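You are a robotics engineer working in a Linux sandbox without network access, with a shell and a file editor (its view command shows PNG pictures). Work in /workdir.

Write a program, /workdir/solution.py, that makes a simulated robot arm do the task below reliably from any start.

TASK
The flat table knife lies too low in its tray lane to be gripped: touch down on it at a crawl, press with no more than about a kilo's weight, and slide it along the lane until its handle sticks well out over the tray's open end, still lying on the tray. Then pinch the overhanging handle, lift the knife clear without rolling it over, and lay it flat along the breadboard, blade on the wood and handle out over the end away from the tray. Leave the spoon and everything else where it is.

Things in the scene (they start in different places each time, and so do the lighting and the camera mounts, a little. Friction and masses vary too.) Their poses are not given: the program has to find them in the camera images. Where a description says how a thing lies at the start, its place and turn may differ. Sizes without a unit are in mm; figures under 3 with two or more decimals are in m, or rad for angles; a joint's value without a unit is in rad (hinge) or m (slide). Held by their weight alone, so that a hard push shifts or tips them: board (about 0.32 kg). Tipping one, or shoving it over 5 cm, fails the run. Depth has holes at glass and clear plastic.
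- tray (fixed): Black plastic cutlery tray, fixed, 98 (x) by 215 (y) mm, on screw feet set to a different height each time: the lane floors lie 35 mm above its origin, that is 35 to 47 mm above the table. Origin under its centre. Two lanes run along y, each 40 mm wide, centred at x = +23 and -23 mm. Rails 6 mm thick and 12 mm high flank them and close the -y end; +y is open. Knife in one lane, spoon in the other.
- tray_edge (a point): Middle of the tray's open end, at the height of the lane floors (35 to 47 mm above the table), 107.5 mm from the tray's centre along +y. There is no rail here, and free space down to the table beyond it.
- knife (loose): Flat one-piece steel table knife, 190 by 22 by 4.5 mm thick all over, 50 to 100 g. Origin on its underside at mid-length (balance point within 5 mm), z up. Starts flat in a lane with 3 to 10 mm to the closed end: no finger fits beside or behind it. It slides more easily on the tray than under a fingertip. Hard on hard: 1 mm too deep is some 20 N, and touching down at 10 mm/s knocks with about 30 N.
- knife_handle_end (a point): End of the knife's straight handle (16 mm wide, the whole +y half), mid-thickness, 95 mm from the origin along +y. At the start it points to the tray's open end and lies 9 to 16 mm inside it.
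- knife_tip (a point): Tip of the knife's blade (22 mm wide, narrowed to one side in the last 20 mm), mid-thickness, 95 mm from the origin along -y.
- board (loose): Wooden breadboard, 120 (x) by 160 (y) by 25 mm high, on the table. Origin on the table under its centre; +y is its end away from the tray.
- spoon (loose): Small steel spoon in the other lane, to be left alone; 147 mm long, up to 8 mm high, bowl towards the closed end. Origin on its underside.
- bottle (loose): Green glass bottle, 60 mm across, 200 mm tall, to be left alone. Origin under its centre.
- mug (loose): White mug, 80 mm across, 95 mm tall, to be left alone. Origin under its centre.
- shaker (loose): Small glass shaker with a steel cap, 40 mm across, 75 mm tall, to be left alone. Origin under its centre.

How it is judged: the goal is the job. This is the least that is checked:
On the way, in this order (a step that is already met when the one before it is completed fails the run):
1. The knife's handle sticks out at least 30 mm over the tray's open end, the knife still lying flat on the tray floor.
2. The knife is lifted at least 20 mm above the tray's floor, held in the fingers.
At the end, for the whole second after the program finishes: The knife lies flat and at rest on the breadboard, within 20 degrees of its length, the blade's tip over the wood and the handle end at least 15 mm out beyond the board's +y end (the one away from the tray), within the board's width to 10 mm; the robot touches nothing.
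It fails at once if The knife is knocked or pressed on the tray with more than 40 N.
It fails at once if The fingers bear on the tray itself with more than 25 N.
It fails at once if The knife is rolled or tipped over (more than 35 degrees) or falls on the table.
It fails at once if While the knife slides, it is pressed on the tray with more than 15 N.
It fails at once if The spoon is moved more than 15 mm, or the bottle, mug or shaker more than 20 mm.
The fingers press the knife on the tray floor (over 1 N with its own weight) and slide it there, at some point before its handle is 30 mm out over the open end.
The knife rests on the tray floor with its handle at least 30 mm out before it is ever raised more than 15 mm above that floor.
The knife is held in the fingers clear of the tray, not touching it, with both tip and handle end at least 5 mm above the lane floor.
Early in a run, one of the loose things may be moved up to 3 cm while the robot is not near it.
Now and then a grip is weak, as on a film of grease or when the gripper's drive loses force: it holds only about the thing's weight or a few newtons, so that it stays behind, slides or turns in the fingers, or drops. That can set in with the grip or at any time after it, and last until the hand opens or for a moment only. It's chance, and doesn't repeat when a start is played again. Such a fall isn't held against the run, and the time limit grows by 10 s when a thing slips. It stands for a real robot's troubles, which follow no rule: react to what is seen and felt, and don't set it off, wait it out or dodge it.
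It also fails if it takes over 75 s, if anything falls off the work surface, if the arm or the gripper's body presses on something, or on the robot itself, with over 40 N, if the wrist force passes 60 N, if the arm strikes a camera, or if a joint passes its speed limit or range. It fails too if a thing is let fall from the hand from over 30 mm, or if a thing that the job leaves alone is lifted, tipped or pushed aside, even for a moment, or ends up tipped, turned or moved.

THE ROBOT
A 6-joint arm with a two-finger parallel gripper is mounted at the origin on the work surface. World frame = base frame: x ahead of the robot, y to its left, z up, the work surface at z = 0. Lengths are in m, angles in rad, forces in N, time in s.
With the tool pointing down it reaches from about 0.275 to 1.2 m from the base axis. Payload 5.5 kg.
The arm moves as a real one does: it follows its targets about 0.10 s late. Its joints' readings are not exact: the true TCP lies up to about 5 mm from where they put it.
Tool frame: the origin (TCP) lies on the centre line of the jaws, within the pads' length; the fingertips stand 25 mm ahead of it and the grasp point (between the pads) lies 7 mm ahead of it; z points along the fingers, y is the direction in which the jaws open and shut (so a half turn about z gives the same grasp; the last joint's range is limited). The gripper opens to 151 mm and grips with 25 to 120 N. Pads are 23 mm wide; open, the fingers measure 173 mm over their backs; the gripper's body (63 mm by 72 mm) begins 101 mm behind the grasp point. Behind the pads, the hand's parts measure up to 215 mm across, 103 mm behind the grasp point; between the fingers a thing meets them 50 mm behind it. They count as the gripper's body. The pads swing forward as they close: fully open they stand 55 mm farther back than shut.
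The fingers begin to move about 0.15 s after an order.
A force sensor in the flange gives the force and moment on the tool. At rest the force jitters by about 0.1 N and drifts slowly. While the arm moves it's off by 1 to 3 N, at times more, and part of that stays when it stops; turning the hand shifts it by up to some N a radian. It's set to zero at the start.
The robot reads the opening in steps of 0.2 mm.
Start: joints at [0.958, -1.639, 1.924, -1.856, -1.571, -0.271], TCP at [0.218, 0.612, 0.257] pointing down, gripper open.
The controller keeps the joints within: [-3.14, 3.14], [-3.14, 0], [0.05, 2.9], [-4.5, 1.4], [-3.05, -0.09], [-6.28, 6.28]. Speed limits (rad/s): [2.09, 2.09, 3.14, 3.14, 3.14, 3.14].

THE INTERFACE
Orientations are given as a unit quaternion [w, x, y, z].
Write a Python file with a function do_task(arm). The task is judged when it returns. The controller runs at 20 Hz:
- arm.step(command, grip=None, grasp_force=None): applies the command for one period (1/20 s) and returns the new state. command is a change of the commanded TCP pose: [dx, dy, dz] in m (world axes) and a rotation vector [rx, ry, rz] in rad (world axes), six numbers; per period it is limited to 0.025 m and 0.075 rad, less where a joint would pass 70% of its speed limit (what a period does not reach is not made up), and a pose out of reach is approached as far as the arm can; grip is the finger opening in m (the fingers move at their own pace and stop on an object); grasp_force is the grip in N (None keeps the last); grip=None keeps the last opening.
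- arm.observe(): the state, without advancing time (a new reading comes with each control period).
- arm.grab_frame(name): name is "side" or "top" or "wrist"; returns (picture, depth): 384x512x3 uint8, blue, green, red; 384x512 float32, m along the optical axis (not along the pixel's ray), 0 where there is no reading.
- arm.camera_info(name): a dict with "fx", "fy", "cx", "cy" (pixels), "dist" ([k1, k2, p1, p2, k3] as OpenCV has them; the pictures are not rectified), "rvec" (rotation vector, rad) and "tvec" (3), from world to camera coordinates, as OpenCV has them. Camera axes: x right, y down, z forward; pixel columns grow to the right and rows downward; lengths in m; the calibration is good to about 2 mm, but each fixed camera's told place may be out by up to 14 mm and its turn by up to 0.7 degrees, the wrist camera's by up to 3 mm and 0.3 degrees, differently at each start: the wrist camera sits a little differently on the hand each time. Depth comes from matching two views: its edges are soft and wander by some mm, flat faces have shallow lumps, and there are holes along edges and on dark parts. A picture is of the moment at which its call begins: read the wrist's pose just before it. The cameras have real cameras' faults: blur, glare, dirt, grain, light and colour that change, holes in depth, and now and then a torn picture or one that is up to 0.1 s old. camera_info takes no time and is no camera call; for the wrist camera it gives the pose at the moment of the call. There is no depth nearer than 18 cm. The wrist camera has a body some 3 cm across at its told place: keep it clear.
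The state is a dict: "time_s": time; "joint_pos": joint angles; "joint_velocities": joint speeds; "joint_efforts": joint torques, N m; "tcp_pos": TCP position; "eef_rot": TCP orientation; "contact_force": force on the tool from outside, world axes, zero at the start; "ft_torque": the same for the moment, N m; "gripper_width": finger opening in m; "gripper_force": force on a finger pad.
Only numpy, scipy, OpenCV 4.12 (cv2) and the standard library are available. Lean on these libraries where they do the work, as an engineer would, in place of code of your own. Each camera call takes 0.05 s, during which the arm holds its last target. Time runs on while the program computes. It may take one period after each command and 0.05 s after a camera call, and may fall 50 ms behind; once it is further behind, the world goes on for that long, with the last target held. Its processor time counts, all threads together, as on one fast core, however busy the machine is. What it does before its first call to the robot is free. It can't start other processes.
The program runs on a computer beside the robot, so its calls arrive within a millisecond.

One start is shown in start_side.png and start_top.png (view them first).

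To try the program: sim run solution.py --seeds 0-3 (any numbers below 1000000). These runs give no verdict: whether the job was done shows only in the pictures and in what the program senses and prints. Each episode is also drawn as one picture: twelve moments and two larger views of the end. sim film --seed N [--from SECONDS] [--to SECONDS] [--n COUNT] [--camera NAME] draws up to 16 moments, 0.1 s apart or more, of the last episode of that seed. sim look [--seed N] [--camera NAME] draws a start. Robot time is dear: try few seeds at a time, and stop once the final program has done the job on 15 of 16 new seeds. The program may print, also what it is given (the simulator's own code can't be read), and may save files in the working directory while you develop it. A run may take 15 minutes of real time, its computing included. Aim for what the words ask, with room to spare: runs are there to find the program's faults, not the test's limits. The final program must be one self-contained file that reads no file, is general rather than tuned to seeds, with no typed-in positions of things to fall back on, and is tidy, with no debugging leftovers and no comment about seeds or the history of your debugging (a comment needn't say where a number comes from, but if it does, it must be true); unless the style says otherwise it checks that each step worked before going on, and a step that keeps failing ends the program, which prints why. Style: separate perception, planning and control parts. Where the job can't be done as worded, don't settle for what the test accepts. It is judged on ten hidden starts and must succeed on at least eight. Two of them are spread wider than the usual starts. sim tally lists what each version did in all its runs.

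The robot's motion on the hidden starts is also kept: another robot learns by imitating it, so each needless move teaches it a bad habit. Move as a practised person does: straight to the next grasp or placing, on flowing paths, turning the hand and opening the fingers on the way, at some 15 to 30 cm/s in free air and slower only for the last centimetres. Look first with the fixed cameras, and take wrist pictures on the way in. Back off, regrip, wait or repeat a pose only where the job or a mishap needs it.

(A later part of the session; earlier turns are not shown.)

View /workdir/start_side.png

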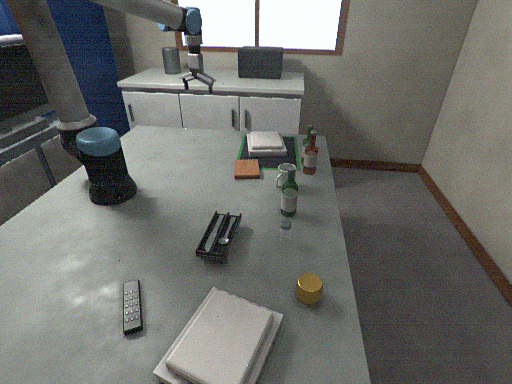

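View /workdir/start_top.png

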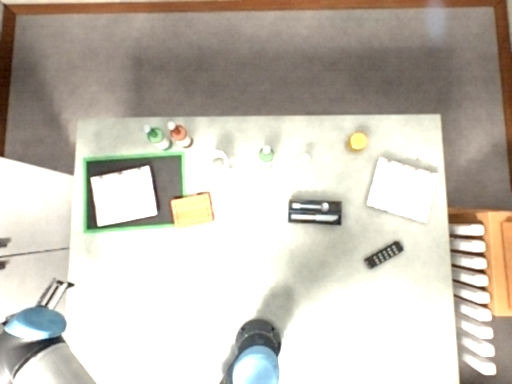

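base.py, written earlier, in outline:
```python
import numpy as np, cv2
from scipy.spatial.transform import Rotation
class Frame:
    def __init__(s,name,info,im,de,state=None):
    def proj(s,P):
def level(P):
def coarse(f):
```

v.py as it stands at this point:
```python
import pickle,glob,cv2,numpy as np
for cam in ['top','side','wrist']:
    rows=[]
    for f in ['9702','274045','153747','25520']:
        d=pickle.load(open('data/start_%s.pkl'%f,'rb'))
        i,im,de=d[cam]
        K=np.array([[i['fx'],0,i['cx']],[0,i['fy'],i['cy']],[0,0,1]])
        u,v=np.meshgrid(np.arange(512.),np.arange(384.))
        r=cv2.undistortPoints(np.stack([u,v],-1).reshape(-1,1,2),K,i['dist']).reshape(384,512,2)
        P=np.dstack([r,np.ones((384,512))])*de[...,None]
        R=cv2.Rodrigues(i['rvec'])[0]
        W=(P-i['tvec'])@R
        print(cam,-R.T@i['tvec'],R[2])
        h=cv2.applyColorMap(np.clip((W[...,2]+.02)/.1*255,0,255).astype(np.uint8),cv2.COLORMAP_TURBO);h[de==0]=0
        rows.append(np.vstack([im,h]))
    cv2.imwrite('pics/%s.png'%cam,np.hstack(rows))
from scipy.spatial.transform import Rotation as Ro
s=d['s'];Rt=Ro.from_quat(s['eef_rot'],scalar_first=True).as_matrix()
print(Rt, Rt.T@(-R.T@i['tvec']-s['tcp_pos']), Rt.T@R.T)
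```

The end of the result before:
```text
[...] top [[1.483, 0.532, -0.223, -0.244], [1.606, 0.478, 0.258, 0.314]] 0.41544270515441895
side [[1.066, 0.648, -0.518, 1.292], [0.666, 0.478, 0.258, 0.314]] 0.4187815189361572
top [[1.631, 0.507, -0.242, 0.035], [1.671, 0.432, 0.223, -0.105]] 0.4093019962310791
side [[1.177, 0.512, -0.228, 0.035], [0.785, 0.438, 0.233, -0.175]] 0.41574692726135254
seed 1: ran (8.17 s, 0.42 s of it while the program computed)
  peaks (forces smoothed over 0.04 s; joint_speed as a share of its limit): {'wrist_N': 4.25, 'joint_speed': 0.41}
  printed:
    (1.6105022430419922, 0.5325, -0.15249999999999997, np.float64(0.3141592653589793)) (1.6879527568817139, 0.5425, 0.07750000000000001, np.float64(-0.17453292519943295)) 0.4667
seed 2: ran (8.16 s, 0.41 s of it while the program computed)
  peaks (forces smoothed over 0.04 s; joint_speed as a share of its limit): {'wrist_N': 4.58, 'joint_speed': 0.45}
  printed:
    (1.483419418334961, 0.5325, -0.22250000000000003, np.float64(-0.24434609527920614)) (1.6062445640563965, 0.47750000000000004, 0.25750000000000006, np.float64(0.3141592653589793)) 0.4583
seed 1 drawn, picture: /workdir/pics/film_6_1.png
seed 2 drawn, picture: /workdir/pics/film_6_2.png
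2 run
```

```bash
cd /workdir; cat > v.py <<'E'
import pickle,glob,cv2,numpy as np
from base import *
np.set_printoptions(precision=4,suppress=True,linewidth=200)
for f in ['274045','153747']:
    log,tr,T,B=pickle.load(open('data/p_%s.pkl'%f,'rb'))
    W=[Frame(*l) for l in log if l[0]=='wrist'];print(len(W))
    rows=[]
    for w in [W[i] for i in (1,4,5,6)]:
        h=cv2.applyColorMap(np.clip((w.P[...,2]+.01)/.1*255,0,255).astype(np.uint8),cv2.COLORMAP_TURBO);h[w.de==0]=0
        rows.append(np.vstack([w.im,h]))
    cv2.imwrite('pics/w%s.png'%f,np.hstack(rows))
print(np.array(tr)[::2])
E
python3 v.py
```

View /workdir/pics/w274045.png

View /workdir/pics/w153747.png

View /workdir/pics/film_6_1.png

```text
8
8
[[ 0.5083  0.2181  0.6119  0.257   1.2291  0.2179  0.6124  0.257  -0.0984 -0.0206  0.1418  0.1509  0.    ]
 [ 0.6083  0.2196  0.6079  0.2565  1.2295  0.2183  0.6113  0.2569 -0.3919  0.7384 -0.3566  0.1509  0.    ]
 [ 0.7083  0.2225  0.6002  0.2556  1.2304  0.2199  0.607   0.2564  0.181   1.4222  0.89    0.1409  0.    ]
 [ 0.8083  0.2267  0.589   0.2543  1.2317  0.2229  0.5991  0.2555 -0.1337  1.0213  1.7066  0.1269  0.    ]
 [ 0.9083  0.2321  0.5746  0.2526  1.2334  0.2272  0.5877  0.2541  0.8438  0.0324  0.0533  0.1097  0.    ]
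 [ 1.0083  0.2387  0.557   0.2506  1.2355  0.2328  0.5731  0.2525 -0.4476  1.2622  0.8852  0.0895  0.    ]
 [ 1.1083  0.2464  0.5367  0.2482  1.2378  0.2395  0.5554  0.2504 -0.1914  0.7579  1.3043  0.0724  0.    ]
 [ 1.2083  0.255   0.5138  0.2456  1.2405  0.2472  0.535   0.2481 -2.0474 -0.0492  0.0836  0.0564  0.    ]
 [ 1.3083  0.2645  0.4886  0.2426  1.2434  0.2559  0.5119  0.2454 -0.3108 -0.8089 -0.7598  0.0406  0.    ]
 [ 1.4083  0.2748  0.4613  0.2395  1.2466  0.2656  0.4866  0.2425  0.4075 -1.335  -1.9176  0.0246  0.    ]
 [ 1.5083  0.2858  0.4321  0.2361  1.25    0.2759  0.4592  0.2394  0.363   0.6321 -1.5131  0.0086  0.    ]
 [ 1.6083  0.2975  0.4012  0.2325  1.2536  0.287   0.4299  0.236   0.5489  0.7041  0.1452  0.      0.    ]
 [ 1.7083  0.3096  0.369   0.2287  1.2574  0.2987  0.399   0.2324  1.1968  0.0669 -1.6686  0.      0.    ]
 [ 1.8083  0.3222  0.3356  0.2248  1.2613  0.3109  0.3668  0.2286  0.7028  1.5108 -1.6524  0.      0.    ]
 [ 1.9083  0.3351  0.3013  0.2209  1.2653  0.3235  0.3333  0.2247 -1.614  -0.3852  2.2797  0.      0.    ]
 [ 2.0083  0.3483  0.2662  0.2168  1.2694  0.3365  0.299   0.2207 -2.9138  1.8494 -1.3249 -0.      0.    ]
 [ 2.1083  0.3617  0.2307  0.2127  1.2736  0.3497  0.264   0.2166  0.7385 -0.5277 -1.8279 -0.      0.    ]
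 [ 2.2083  0.3752  0.195   0.2085  1.2777  0.3632  0.2286  0.2125 -0.0934  2.5549 -0.6804 -0.      0.    ]
 [ 2.3083  0.3887  0.1592  0.2044  1.2819  0.3766  0.1929  0.2084  1.3637  0.9578 -0.2394  0.      0.    ]
 [ 2.4083  0.402   0.1237  0.2002  1.286   0.39    0.1573  0.2042 -1.5201  2.2751  0.1508 -0.      0.    ]
 [ 2.5583  0.4152  0.0887  0.1962  1.2901  0.4069  0.1116  0.1988 -0.9725  1.8606  1.2941 -0.      0.    ]
 [ 2.6583  0.4282  0.0543  0.1922  1.2941  0.4169  0.0853  0.1958 -2.0497  1.9856 -1.2094 -0.      0.    ]
 [ 2.7583  0.4408  0.0209  0.1883  1.298   0.4294  0.0525  0.192   0.1211  2.5029 -2.5203  0.      0.    ]
 [ 2.8583  0.4529 -0.0113  0.1845  1.3018  0.4419  0.0194  0.1882 -0.865   0.9369 -0.6372  0.      0.    ]
 [ 2.9583  0.4645 -0.0422  0.181   1.3054  0.4539 -0.0128  0.1845 -0.4822 -0.7503  0.5317  0.      0.    ]
 [ 3.1083  0.4755 -0.0714  0.1776  1.3088  0.4686 -0.0523  0.1798 -0.2426  2.2349  0.3051 -0.      0.    ]
 [ 3.2083  0.4858 -0.0987  0.1744  1.312   0.4767 -0.0739  0.1773 -0.8035 -0.2149  0.0093 -0.      0.    ]
 [ 3.3083  0.4954 -0.1239  0.1715  1.3149  0.4866 -0.0999  0.1744  0.8072 -1.7807  0.5287  0.      0.    ]
 [ 3.4083  0.504  -0.1468  0.1688  1.3176  0.496  -0.1249  0.1714 -0.549   0.3835  0.8593  0.      0.    ]
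 [ 3.5083  0.5116 -0.1671  0.1664  1.32    0.5045 -0.1476  0.1688  1.1443  0.5539  1.105   0.      0.    ]
 [ 3.6583  0.5182 -0.1846  0.1644  1.322   0.514  -0.1734  0.1657 -0.6954  0.2999 -0.2256  0.      0.    ]
 [ 3.7583  0.5237 -0.1991  0.1627  1.3237  0.5187 -0.1859  0.1642 -0.7402  1.1008  0.435  -0.      0.    ]
 [ 3.8583  0.5279 -0.2103  0.1614  1.325   0.5239 -0.1995  0.1627  0.0982 -0.6814  1.4994  0.      0.    ]
 [ 3.9583  0.5308 -0.218   0.1605  1.3259  0.5279 -0.2104  0.1614  0.6381 -0.1169 -0.0377  0.      0.    ]
 [ 4.0583  0.5323 -0.222   0.1601  1.3264  0.5307 -0.2178  0.1606  1.375  -0.5078 -0.9396  0.      0.    ]
 [ 4.2083  0.5325 -0.2225  0.16    1.3265  0.5324 -0.2222  0.16   -0.2957  0.3201  0.4195  0.      0.    ]
 [ 4.3083  0.5325 -0.2225  0.16    1.3265  0.5325 -0.2225  0.16   -0.0825  0.3093  0.2558  0.      0.    ]
 [ 4.4083  0.5325 -0.2225  0.16    1.3265  0.5325 -0.2225  0.16   -0.0455  0.3476  0.5066  0.      0.    ]
 [ 4.5583  0.5325 -0.2225  0.159   1.3265  0.5325 -0.2225  0.16    0.0371  0.4908  0.6872 -0.      0.    ]
 [ 4.6583  0.5325 -0.2225  0.1522  1.3265  0.5327 -0.2226  0.1581  0.0703  0.1975  2.0091  0.      0.    ]
 [ 4.7583  0.5325 -0.2225  0.1412  1.3265  0.5327 -0.2227  0.1512  0.5949  0.2288  1.3691  0.      0.    ]
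 [ 4.8583  0.5325 -0.2225  0.1288  1.3265  0.5326 -0.2226  0.1402  0.9641 -0.0452 -0.2231 -0.      0.    ]
 [ 4.9583  0.5325 -0.2225  0.1178  1.3265  0.5326 -0.2225  0.1282 -0.8463 -0.3037 -0.6895 -0.      0.    ]
 [ 5.0583  0.5325 -0.2225  0.111   1.3265  0.5324 -0.2225  0.1178 -0.359  -0.3008 -0.9971 -0.      0.    ]
 [ 5.1583  0.5325 -0.2225  0.11    1.3265  0.5323 -0.2223  0.1115 -0.3205 -0.4147 -0.5192 -0.      0.    ]
 [ 5.2583  0.5325 -0.2225  0.11    1.3265  0.5323 -0.2224  0.11    0.1051 -0.0572  0.4679  0.      0.    ]
 [ 5.3583  0.5325 -0.2225  0.11    1.3265  0.5325 -0.2225  0.11   -0.0827 -0.0861  0.5191 -0.      0.    ]
 [ 5.6083  0.5325 -0.2225  0.11    1.3265  0.5325 -0.2225  0.11   -0.0984 -0.1578  0.5394 -0.      0.    ]
 [ 5.7083  0.5325 -0.2225  0.11    1.3265  0.5325 -0.2225  0.11   -0.0701 -0.0795  0.7957  0.      0.    ]
 [ 5.8083  0.5325 -0.2225  0.11    1.3265  0.5325 -0.2225  0.11   -0.2312  0.0192  0.7897  0.0144  0.    ]
 [ 5.9083  0.5325 -0.2225  0.11    1.3265  0.5325 -0.2225  0.11   -0.0292  0.1254  0.6971  0.016   0.    ]
 [ 6.0083  0.5325 -0.2225  0.11    1.3265  0.5325 -0.2225  0.11   -0.2425 -0.0232  0.8265  0.016   0.    ]
 [ 6.1083  0.5325 -0.2225  0.11    1.3265  0.5325 -0.2225  0.11   -0.2088 -0.0664  0.6274  0.016   0.    ]
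 [ 6.2583  0.5325 -0.2225  0.11    1.3265  0.5325 -0.2225  0.11    0.0294 -0.1327  0.7943  0.016   0.    ]
 [ 6.3583  0.5325 -0.2225  0.11    1.3265  0.5325 -0.2225  0.11   -0.249  -0.1502  0.5096  0.016   0.    ]
 [ 6.4583  0.5325 -0.2225  0.11    1.3265  0.5325 -0.2225  0.11   -0.3488 -0.0839  0.763   0.0304  0.    ]
 [ 6.5583  0.5325 -0.2225  0.11    1.3265  0.5325 -0.2225  0.11   -0.1544 -0.0455  0.6459  0.0399  0.    ]
 [ 6.6583  0.5325 -0.2225  0.11    1.3265  0.5325 -0.2225  0.11   -0.2093 -0.0997  0.8107  0.04    0.    ]
 [ 6.7583  0.5325 -0.2225  0.11    1.3265  0.5325 -0.2225  0.11   -0.1415 -0.0807  0.5246  0.04    0.    ]]
```

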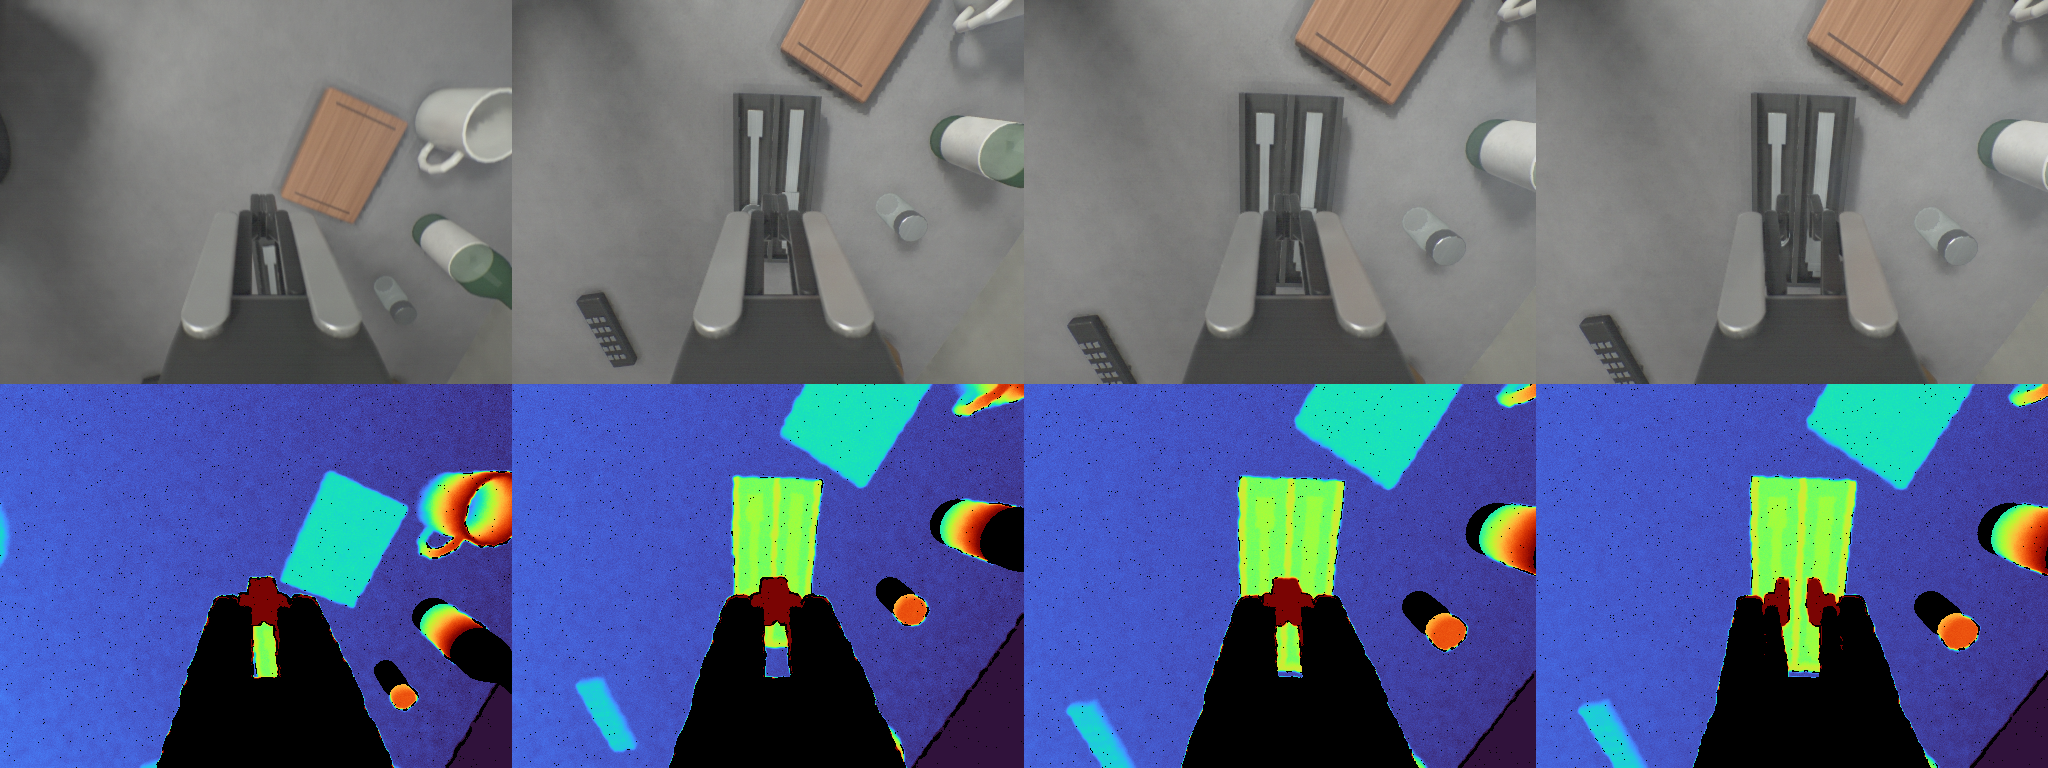

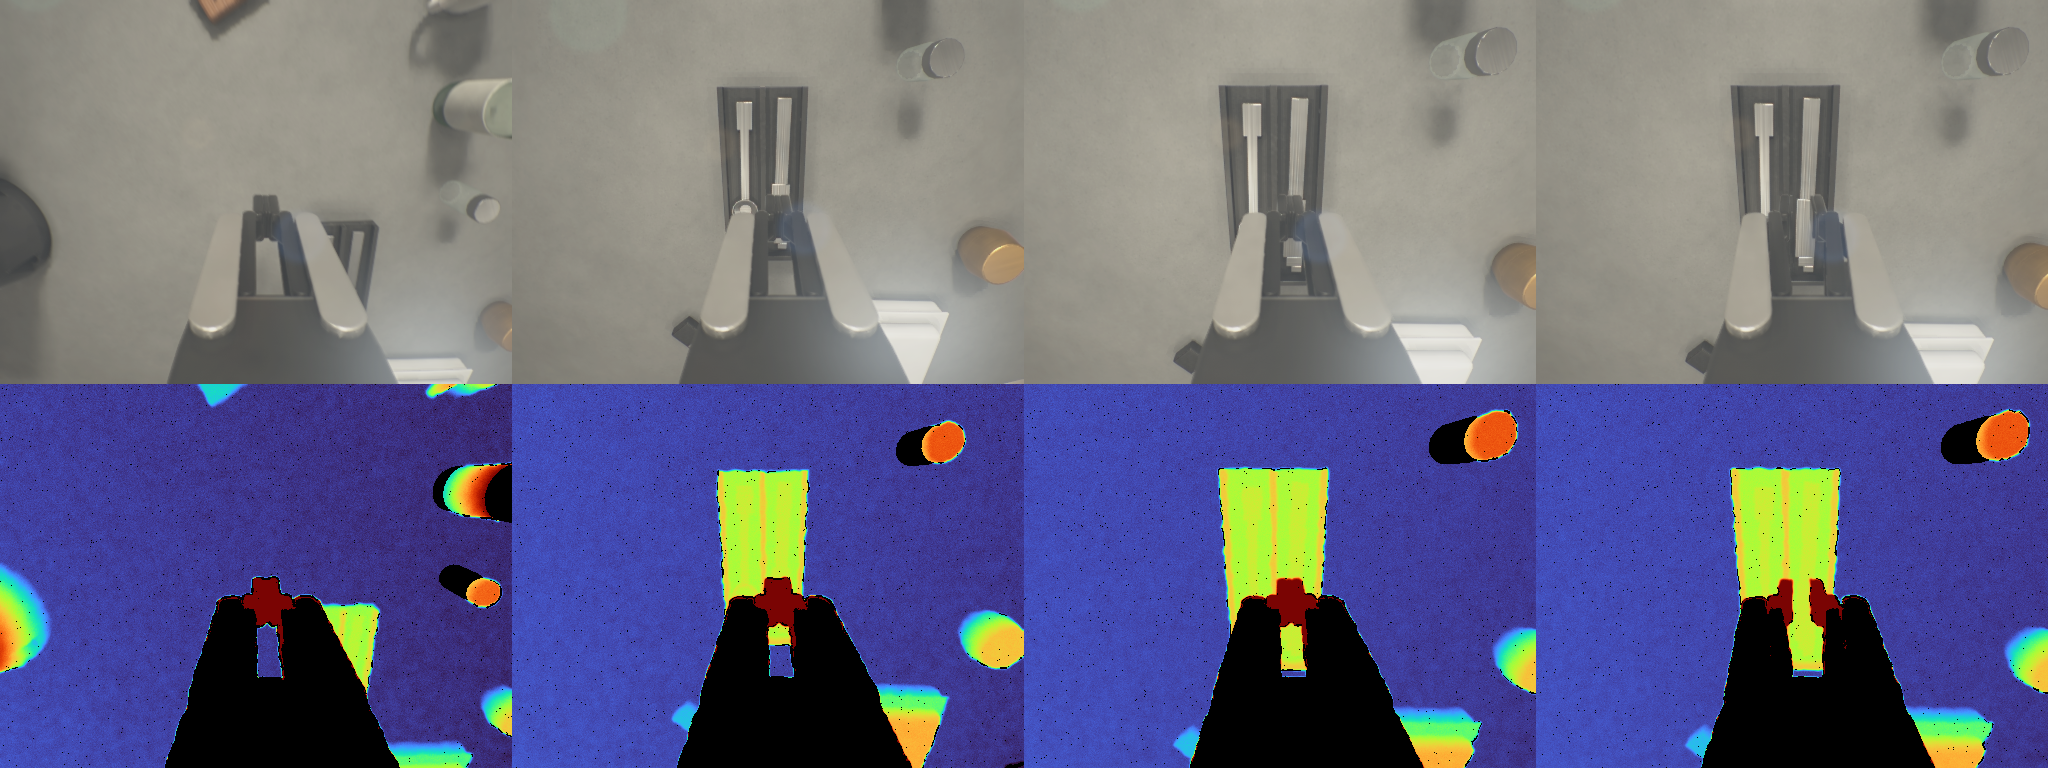

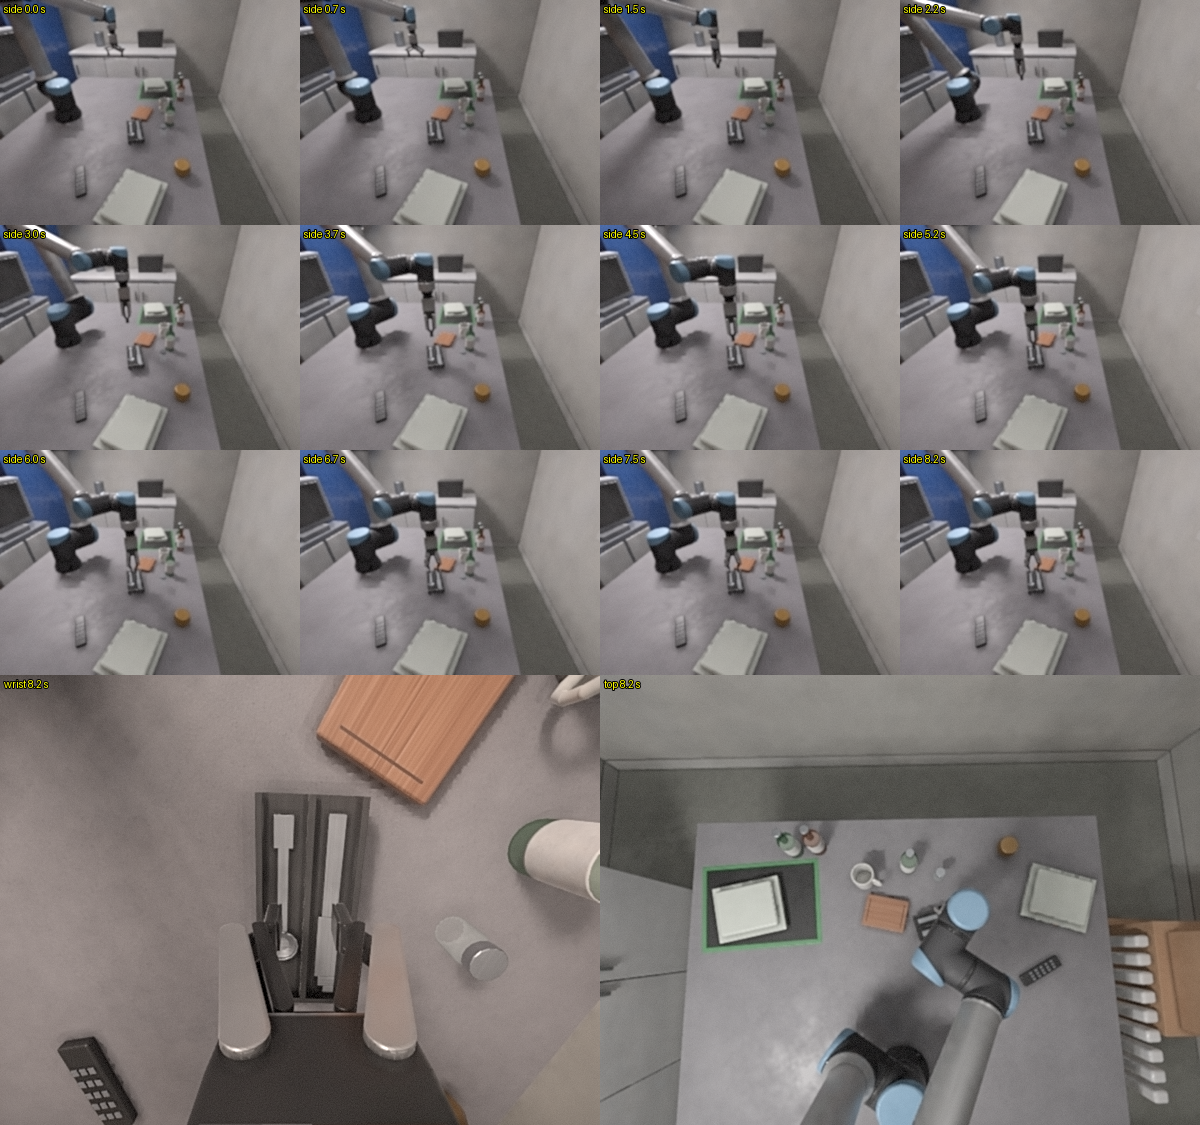

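```bash
cd /workdir; cat > v.py <<'E'
import pickle,glob,cv2,numpy as np
from base import *
np.set_printoptions(precision=1,suppress=True,linewidth=250)
out=[]
for f in ['274045','153747']:
    log,tr,T,B=pickle.load(open('data/p_%s.pkl'%f,'rb'))
    W=[Frame(*l) for l in log if l[0]=='wrist']
    for w in W:
        P=w.P[w.de>0];c=level(P[P[:,2]>-.03]); s=w.state
        Rt=Rotation.from_quat(s['eef_rot'],scalar_first=True).as_matrix()
        Q=(w.P-s['tcp_pos'])@Rt*1000
        m=(w.de>0)&(abs(Q[...,0])<25)&(abs(Q[...,1])<45)&(Q[...,2]<32)&(Q[...,2]>0)
        print(c*1000,(c@[*s['tcp_pos'][:2],1])*1000,m.sum(),Q[m].mean(0),np.percentile(Q[m],[2,50,98],axis=0).T.ravel())
    w=W[5];s=w.state;Q=(w.P-s['tcp_pos'])@Rt*1000
    for r in range(190,244,2):print(r,Q[r,261],Q[r,265],Q[r,269],w.de[r,265]*1000)
    h=cv2.applyColorMap(np.clip((w.de-.18)/.08*255,0,255).astype(np.uint8),cv2.COLORMAP_TURBO);h[w.de==0]=0
    z=lambda a:cv2.resize(a[170:270,215:315],None,fx=6,fy=6,interpolation=0)
    h2=cv2.applyColorMap(np.clip((w.P[...,2]-.035)/.025*255,0,255).astype(np.uint8),cv2.COLORMAP_TURBO)
    z2=lambda a:cv2.resize(a[70:220,185:335],None,fx=4,fy=4,interpolation=0)
    out.append(np.hstack([z(w.im),z(h),z2(w.im),z2(h2)]))
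    print(np.median(w.P[150:165,195:320,2],axis=0)*1000)
cv2.imwrite('pics/a.png',np.vstack(out))
E
python3 v.py
```

View /workdir/pics/a.png

```text
[-6.8 -3.5  1.7] -1.5612801252529263 236 [ 8.5 -5.4 11.1] [ -6.5  10.3  11.2 -29.3  -5.    7.5   0.3  10.3  27.7]
[-8.4 -2.6  2.1] -1.8715980283584526 221 [ 8.3 -3.1 10.7] [-11.1  10.3  11.3 -15.4  -4.1  35.4   0.7  10.2  27.2]
[-8.4 -1.6  2.3] -1.8837318806653593 234 [ 7.8 -5.1 11.4] [ -7.8  10.2  11.2 -27.9  -4.6  21.7   1.1  10.8  27.1]
[-8.3 -1.4  2.3] -1.8442819303372588 240 [ 7.9 -5.  11. ] [ -9.9  10.2  11.2 -28.6  -5.   19.    0.3  10.   28.4]
[-8.3 -1.4  2.4] -1.843155073001632 240 [ 8.4 -4.  11.1] [-12.8  10.4  11.6 -19.1  -4.1  17.2   0.3  10.   29.8]
[-8.3 -1.5  2.4] -1.8214052315645184 257 [ 8.5 -3.9 12.2] [-10.2  10.3  11.2 -31.2  -4.   20.2   0.7  10.9  31.2]
[-8.3 -1.4  2.4] -1.8182452305061134 301 [ 5.4 -3.7 11.5] [-16.1   9.1  11.9 -39.9   4.1  25.9   0.4  10.9  30.7]
[-8.2 -1.5  2.4] -1.8032784345570052 351 [ 3.9 -1.6 11.3] [-20.    8.3  11.4 -36.9  15.9  30.    0.3   9.7  28.5]
190 [-1.7 -3.9 66.2] [-1.7  0.3 66.3] [-5.1  5.  75.8] 280.6694
192 [-2.9 -4.  63.5] [-3.6  0.3 65.3] [-4.4  4.6 67.6] 280.36923
194 [ 5.2 -4.5 36.1] [ 4.4 -0.7 38.4] [ 7.6  2.6 29.7] 252.35045
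196 [10.4 -4.9 17.5] [10.  -1.4 18.6] [11.3  1.9 15.2] 231.81671
198 [10.3 -5.  13.2] [10.8 -1.6 11.9] [10.8  1.7 11.8] 225.27722
200 [10.  -5.1  9.3] [ 9.4 -1.7 10.7] [11.   1.5  6.9] 224.64005
202 [10.5 -5.2  3.8] [10.3 -1.9  4.2] [10.9  1.3  2.9] 218.16106
204 [10.4 -5.2 -0.2] [10.5 -2.  -0.5] [11.   1.1 -1.5] 213.74277
206 [10.9 -5.3 -5.3] [10.5 -2.2 -4.5] [11.4  0.9 -6.6] 209.93219
208 [10.5 -5.4 -8.4] [10.9 -2.3 -9.1] [ 11.8   0.6 -11.3] 205.46437
210 [ 10.1  -5.4 -11.2] [  9.7  -2.4 -10.3] [ 11.1   0.6 -13.3] 204.75969
212 [  9.1  -5.5 -12.5] [  8.6  -2.4 -11.3] [ 10.2   0.5 -14.9] 204.20602
214 [  7.6  -5.5 -12.9] [  7.6  -2.4 -12.9] [  9.2   0.4 -16.3] 203.10284
216 [  5.9  -5.4 -12.7] [  5.3  -2.3 -11.6] [  7.7   0.5 -16.5] 205.06648
218 [  4.7  -5.4 -13.7] [  4.   -2.3 -12.3] [  6.2   0.5 -16.9] 204.90628
220 [  2.4  -5.4 -12.4] [  2.   -2.3 -11.7] [  4.9   0.5 -17.6] 206.09616
222 [  0.3  -5.4 -11.6] [  0.7  -2.3 -12.3] [  3.1   0.5 -17.3] 205.96663
224 [ -1.3  -5.4 -11.8] [ -0.4  -2.3 -13.6] [  1.8   0.5 -17.9] 205.14684
226 [ -2.4  -5.4 -13.1] [ -2.3  -2.3 -13.2] [  0.3   0.5 -18.2] 206.16833
228 [ -3.9  -5.4 -13.4] [ -4.3  -2.3 -12.7] [ -1.9   0.6 -17.1] 207.32018
230 [ -6.2  -5.3 -12.4] [ -6.7  -2.2 -11.4] [ -3.4   0.6 -17.6] 209.42001
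232 [ -6.7  -5.4 -14.5] [ -8.7  -2.1 -10.9] [ -5.7   0.7 -16.5] 210.57347
234 [ -8.8  -5.3 -13.9] [-10.   -2.1 -11.7] [ -7.2   0.7 -16.8] 210.22853
236 [-13.2  -5.2  -9.2] [-18.8  -1.6   0.8] [ -8.8   0.7 -17. ] 224.98235
238 [  93.2   -9.5 -197.8] [-57.5   0.9  64.9] [-11.5   0.9 -15.3] 298.42535
240 [-51.   -3.9  49.4] [-65.5   1.3  74.2] [-27.1   2.2   8.4] 309.97894
242 [-62.   -3.5  64. ] [-68.6   1.4  75.1] [-64.8   5.7  68.7] 311.91837
[ -1.1  -1.3  -1.3  -1.1  -0.8  -1.1  -1.2  -1.4  -1.   -1.3  -1.1  -1.2  -0.6  -1.   -1.3  -0.4  -0.6  -0.    1.9  12.2 307.8  42.   46.4  47.3  46.8  46.3  43.5  39.2  36.1  35.4  35.4  35.6  34.8  35.1  35.1  35.5  35.3  34.9  35.   35.2  36.9
  38.4  39.3  39.6  39.6  39.6  39.6  38.9  39.2  38.7  37.4  35.7  35.1  34.7  34.9  34.7  34.9  34.8  35.   34.9  34.4  35.   34.9  34.8  35.2  36.6  40.2  45.6  46.5  47.1  47.1  46.1  44.2  40.7  36.6  35.   34.7  34.9  35.   34.5  34.5  34.7
  35.   36.   38.1  38.2  38.6  38.9  39.   39.   39.4  39.2  39.4  39.1  39.3  39.   39.1  38.8  38.7  37.7  35.7  34.4  34.5  34.6  34.9  34.4  34.4  34.8  34.7  35.9  38.1  42.2  44.9  46.   46.7  46.5  45.1  37.   20.3   4.4  -1.6  -1.9  -2.5
  -2.7  -2.3]
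[-4.2 -3.  -1.3] -3.4064938700831027 278 [ 7.8 -1.7 11. ] [ -9.7   9.2  11.  -18.3  -1.5  10.7   0.6  10.1  26.4]
[-4.8 -0.8 -2.7] -4.87248203887144 291 [ 7.6 -1.3 11.3] [ -9.5   9.2  10.5 -17.9  -0.9  14.4   0.3  10.3  29.8]
[-4.8  0.6 -0.9] -3.4151049606033896 284 [ 7.7 -2.1 10.8] [-19.6   9.3  10.6 -26.4  -1.2   9.9   0.1   9.7  29.6]
[-4.6  1.  -1.1] -3.827104144768023 297 [ 8.  -1.1 11.3] [ -5.7   9.4  10.6 -12.1  -1.1  15.6   0.3  10.1  29.8]
[-4.6  0.9 -0.7] -3.326593229730973 284 [ 7.1 -0.3 11. ] [-20.2   9.3  10.3 -18.6  -0.9  27.1   0.2   9.8  29.2]
[-4.6  0.8 -0.6] -3.2094145667008163 327 [ 7.1 -2.7 11.9] [-10.9   9.1  10.3 -32.6  -2.3  16.7   0.2  10.8  29.5]
[-4.6  0.9 -0.5] -3.2037758877320868 351 [ 3.8 -1.5 12.8] [-20.1   8.2   9.9 -29.5   7.   22.4   0.5  11.7  30.7]
[-4.5  0.8 -0.6] -3.202402832953109 391 [ 2.6 -0.3 12.3] [-20.9   7.5   9.7 -34.1  18.5  31.3   0.5  11.1  29.7]
190 [-2.5 -3.9 68.5] [-1.2  0.2 64.8] [-0.7  4.3 63.6] 279.06638
192 [-4.5 -3.9 67.8] [-3.   0.2 63.8] [-2.5  4.3 62.6] 278.7846
194 [  93.2   -9.5 -197.8] [ 2.8 -0.6 42.5] [ 3.7  3.2 40.1] 256.74396
196 [ 9.4 -4.9 20. ] [ 9.  -1.3 21.2] [ 9.3  2.2 20.4] 234.57196
198 [ 9.5 -5.  15. ] [ 9.2 -1.5 15.8] [ 9.5  1.9 15.2] 229.50366
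200 [ 9.8 -5.1  9.9] [ 9.7 -1.7 10. ] [ 8.8  1.8 12.3] 223.79938
202 [ 8.8 -5.1  7.9] [ 9.2 -1.8  6.9] [9.2 1.5 6.9] 221.14742
204 [ 9.4 -5.2  2.2] [ 9.1 -1.9  3. ] [8.6 1.4 4.3] 217.44095
206 [ 8.8 -5.2 -0.4] [ 8.5 -2.   0.2] [8.3 1.3 0.8] 215.01541
208 [ 9.3 -5.3 -5.5] [ 8.7 -2.1 -4.1] [ 8.2  1.1 -3.1] 210.92361
210 [  9.6  -5.4 -10. ] [ 9.  -2.3 -8.6] [ 9.2  0.8 -9.2] 206.62358
212 [  9.5  -5.5 -13.4] [  8.5  -2.4 -11.1] [  8.7   0.7 -11.6] 204.41638
214 [  8.6  -5.5 -15. ] [  7.   -2.4 -11.5] [  7.1   0.7 -11.7] 204.60265
216 [  7.5  -5.5 -16.2] [  5.5  -2.3 -11.8] [  5.4   0.7 -11.7] 204.7993
218 [  5.8  -5.5 -16.1] [  4.   -2.3 -12.3] [  3.6   0.8 -11.4] 204.90738
220 [  3.9  -5.5 -15.6] [  2.2  -2.3 -12. ] [  2.3   0.8 -12.3] 205.8151
222 [  2.6  -5.5 -16.2] [  0.9  -2.3 -12.8] [  0.8   0.8 -12.7] 205.42992
224 [  1.3  -5.5 -16.9] [ -0.9  -2.3 -12.6] [ -0.5   0.8 -13.4] 206.27254
226 [ -0.5  -5.5 -16.7] [ -3.1  -2.2 -11.6] [ -2.4   0.8 -13. ] 207.9682
228 [ -1.9  -5.5 -17.2] [ -5.3  -2.2 -10.7] [ -4.3   0.9 -12.7] 209.613
230 [ -3.6  -5.4 -17.2] [ -6.9  -2.2 -10.9] [ -6.1   0.9 -12.5] 209.89676
232 [ -5.1  -5.4 -17.5] [ -8.8  -2.1 -10.8] [ -8.1   1.  -11.9] 210.64113
234 [ -7.4  -5.4 -16.4] [-10.3  -2.1 -11.2] [ -9.7   1.  -12.2] 210.82376
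236 [ -8.5  -5.4 -17.5] [-12.2  -2.1 -11. ] [-12.4   1.1 -10.7] 211.60999
238 [-11.1  -5.4 -16.1] [  93.2   -9.5 -197.8] [  93.2   -9.5 -197.8] 0.0
240 [-15.4  -5.3 -11.6] [-53.7   0.5  54.1] [-48.    4.3  44.2] 286.99417
242 [  93.2   -9.5 -197.8] [-62.1   1.   64.1] [-61.5   5.4  63.1] 299.29926
[-2.6 -2.7 -2.7 -1.5 11.  42.4 49.  52.8 53.6 53.7 52.4 49.5 45.6 43.3 42.  42.  41.7 41.5 41.9 42.3 41.9 41.8 41.8 41.8 41.6 41.7 42.2 42.7 43.6 45.4 46.2 46.2 46.8 46.  45.9 46.5 46.3 45.6 43.8 42.4 41.7 41.2 41.6 41.3 41.4 41.4 41.6 41.7 41.8
 41.9 41.7 42.7 46.9 51.6 53.7 53.6 53.3 50.3 44.3 42.2 41.8 41.8 41.7 42.  41.5 41.9 41.8 42.1 41.9 42.  43.3 44.4 45.5 46.1 45.9 46.1 45.7 46.  45.9 46.1 46.1 46.1 46.2 46.4 45.8 44.5 42.9 41.9 41.4 41.4 41.5 41.4 41.3 41.2 41.3 41.3 42.6 45.2
 49.4 51.7 53.  53.5 53.4 52.2 46.8 34.3 11.6 -1.  -3.  -3.3 -3.2 -3.3 -3.5 -3.5 -3.9 -3.6 -3.5 -3.1 -3.8 -3.7 -3.5 -3.2 -3.7 -3.6 -3.3]
```

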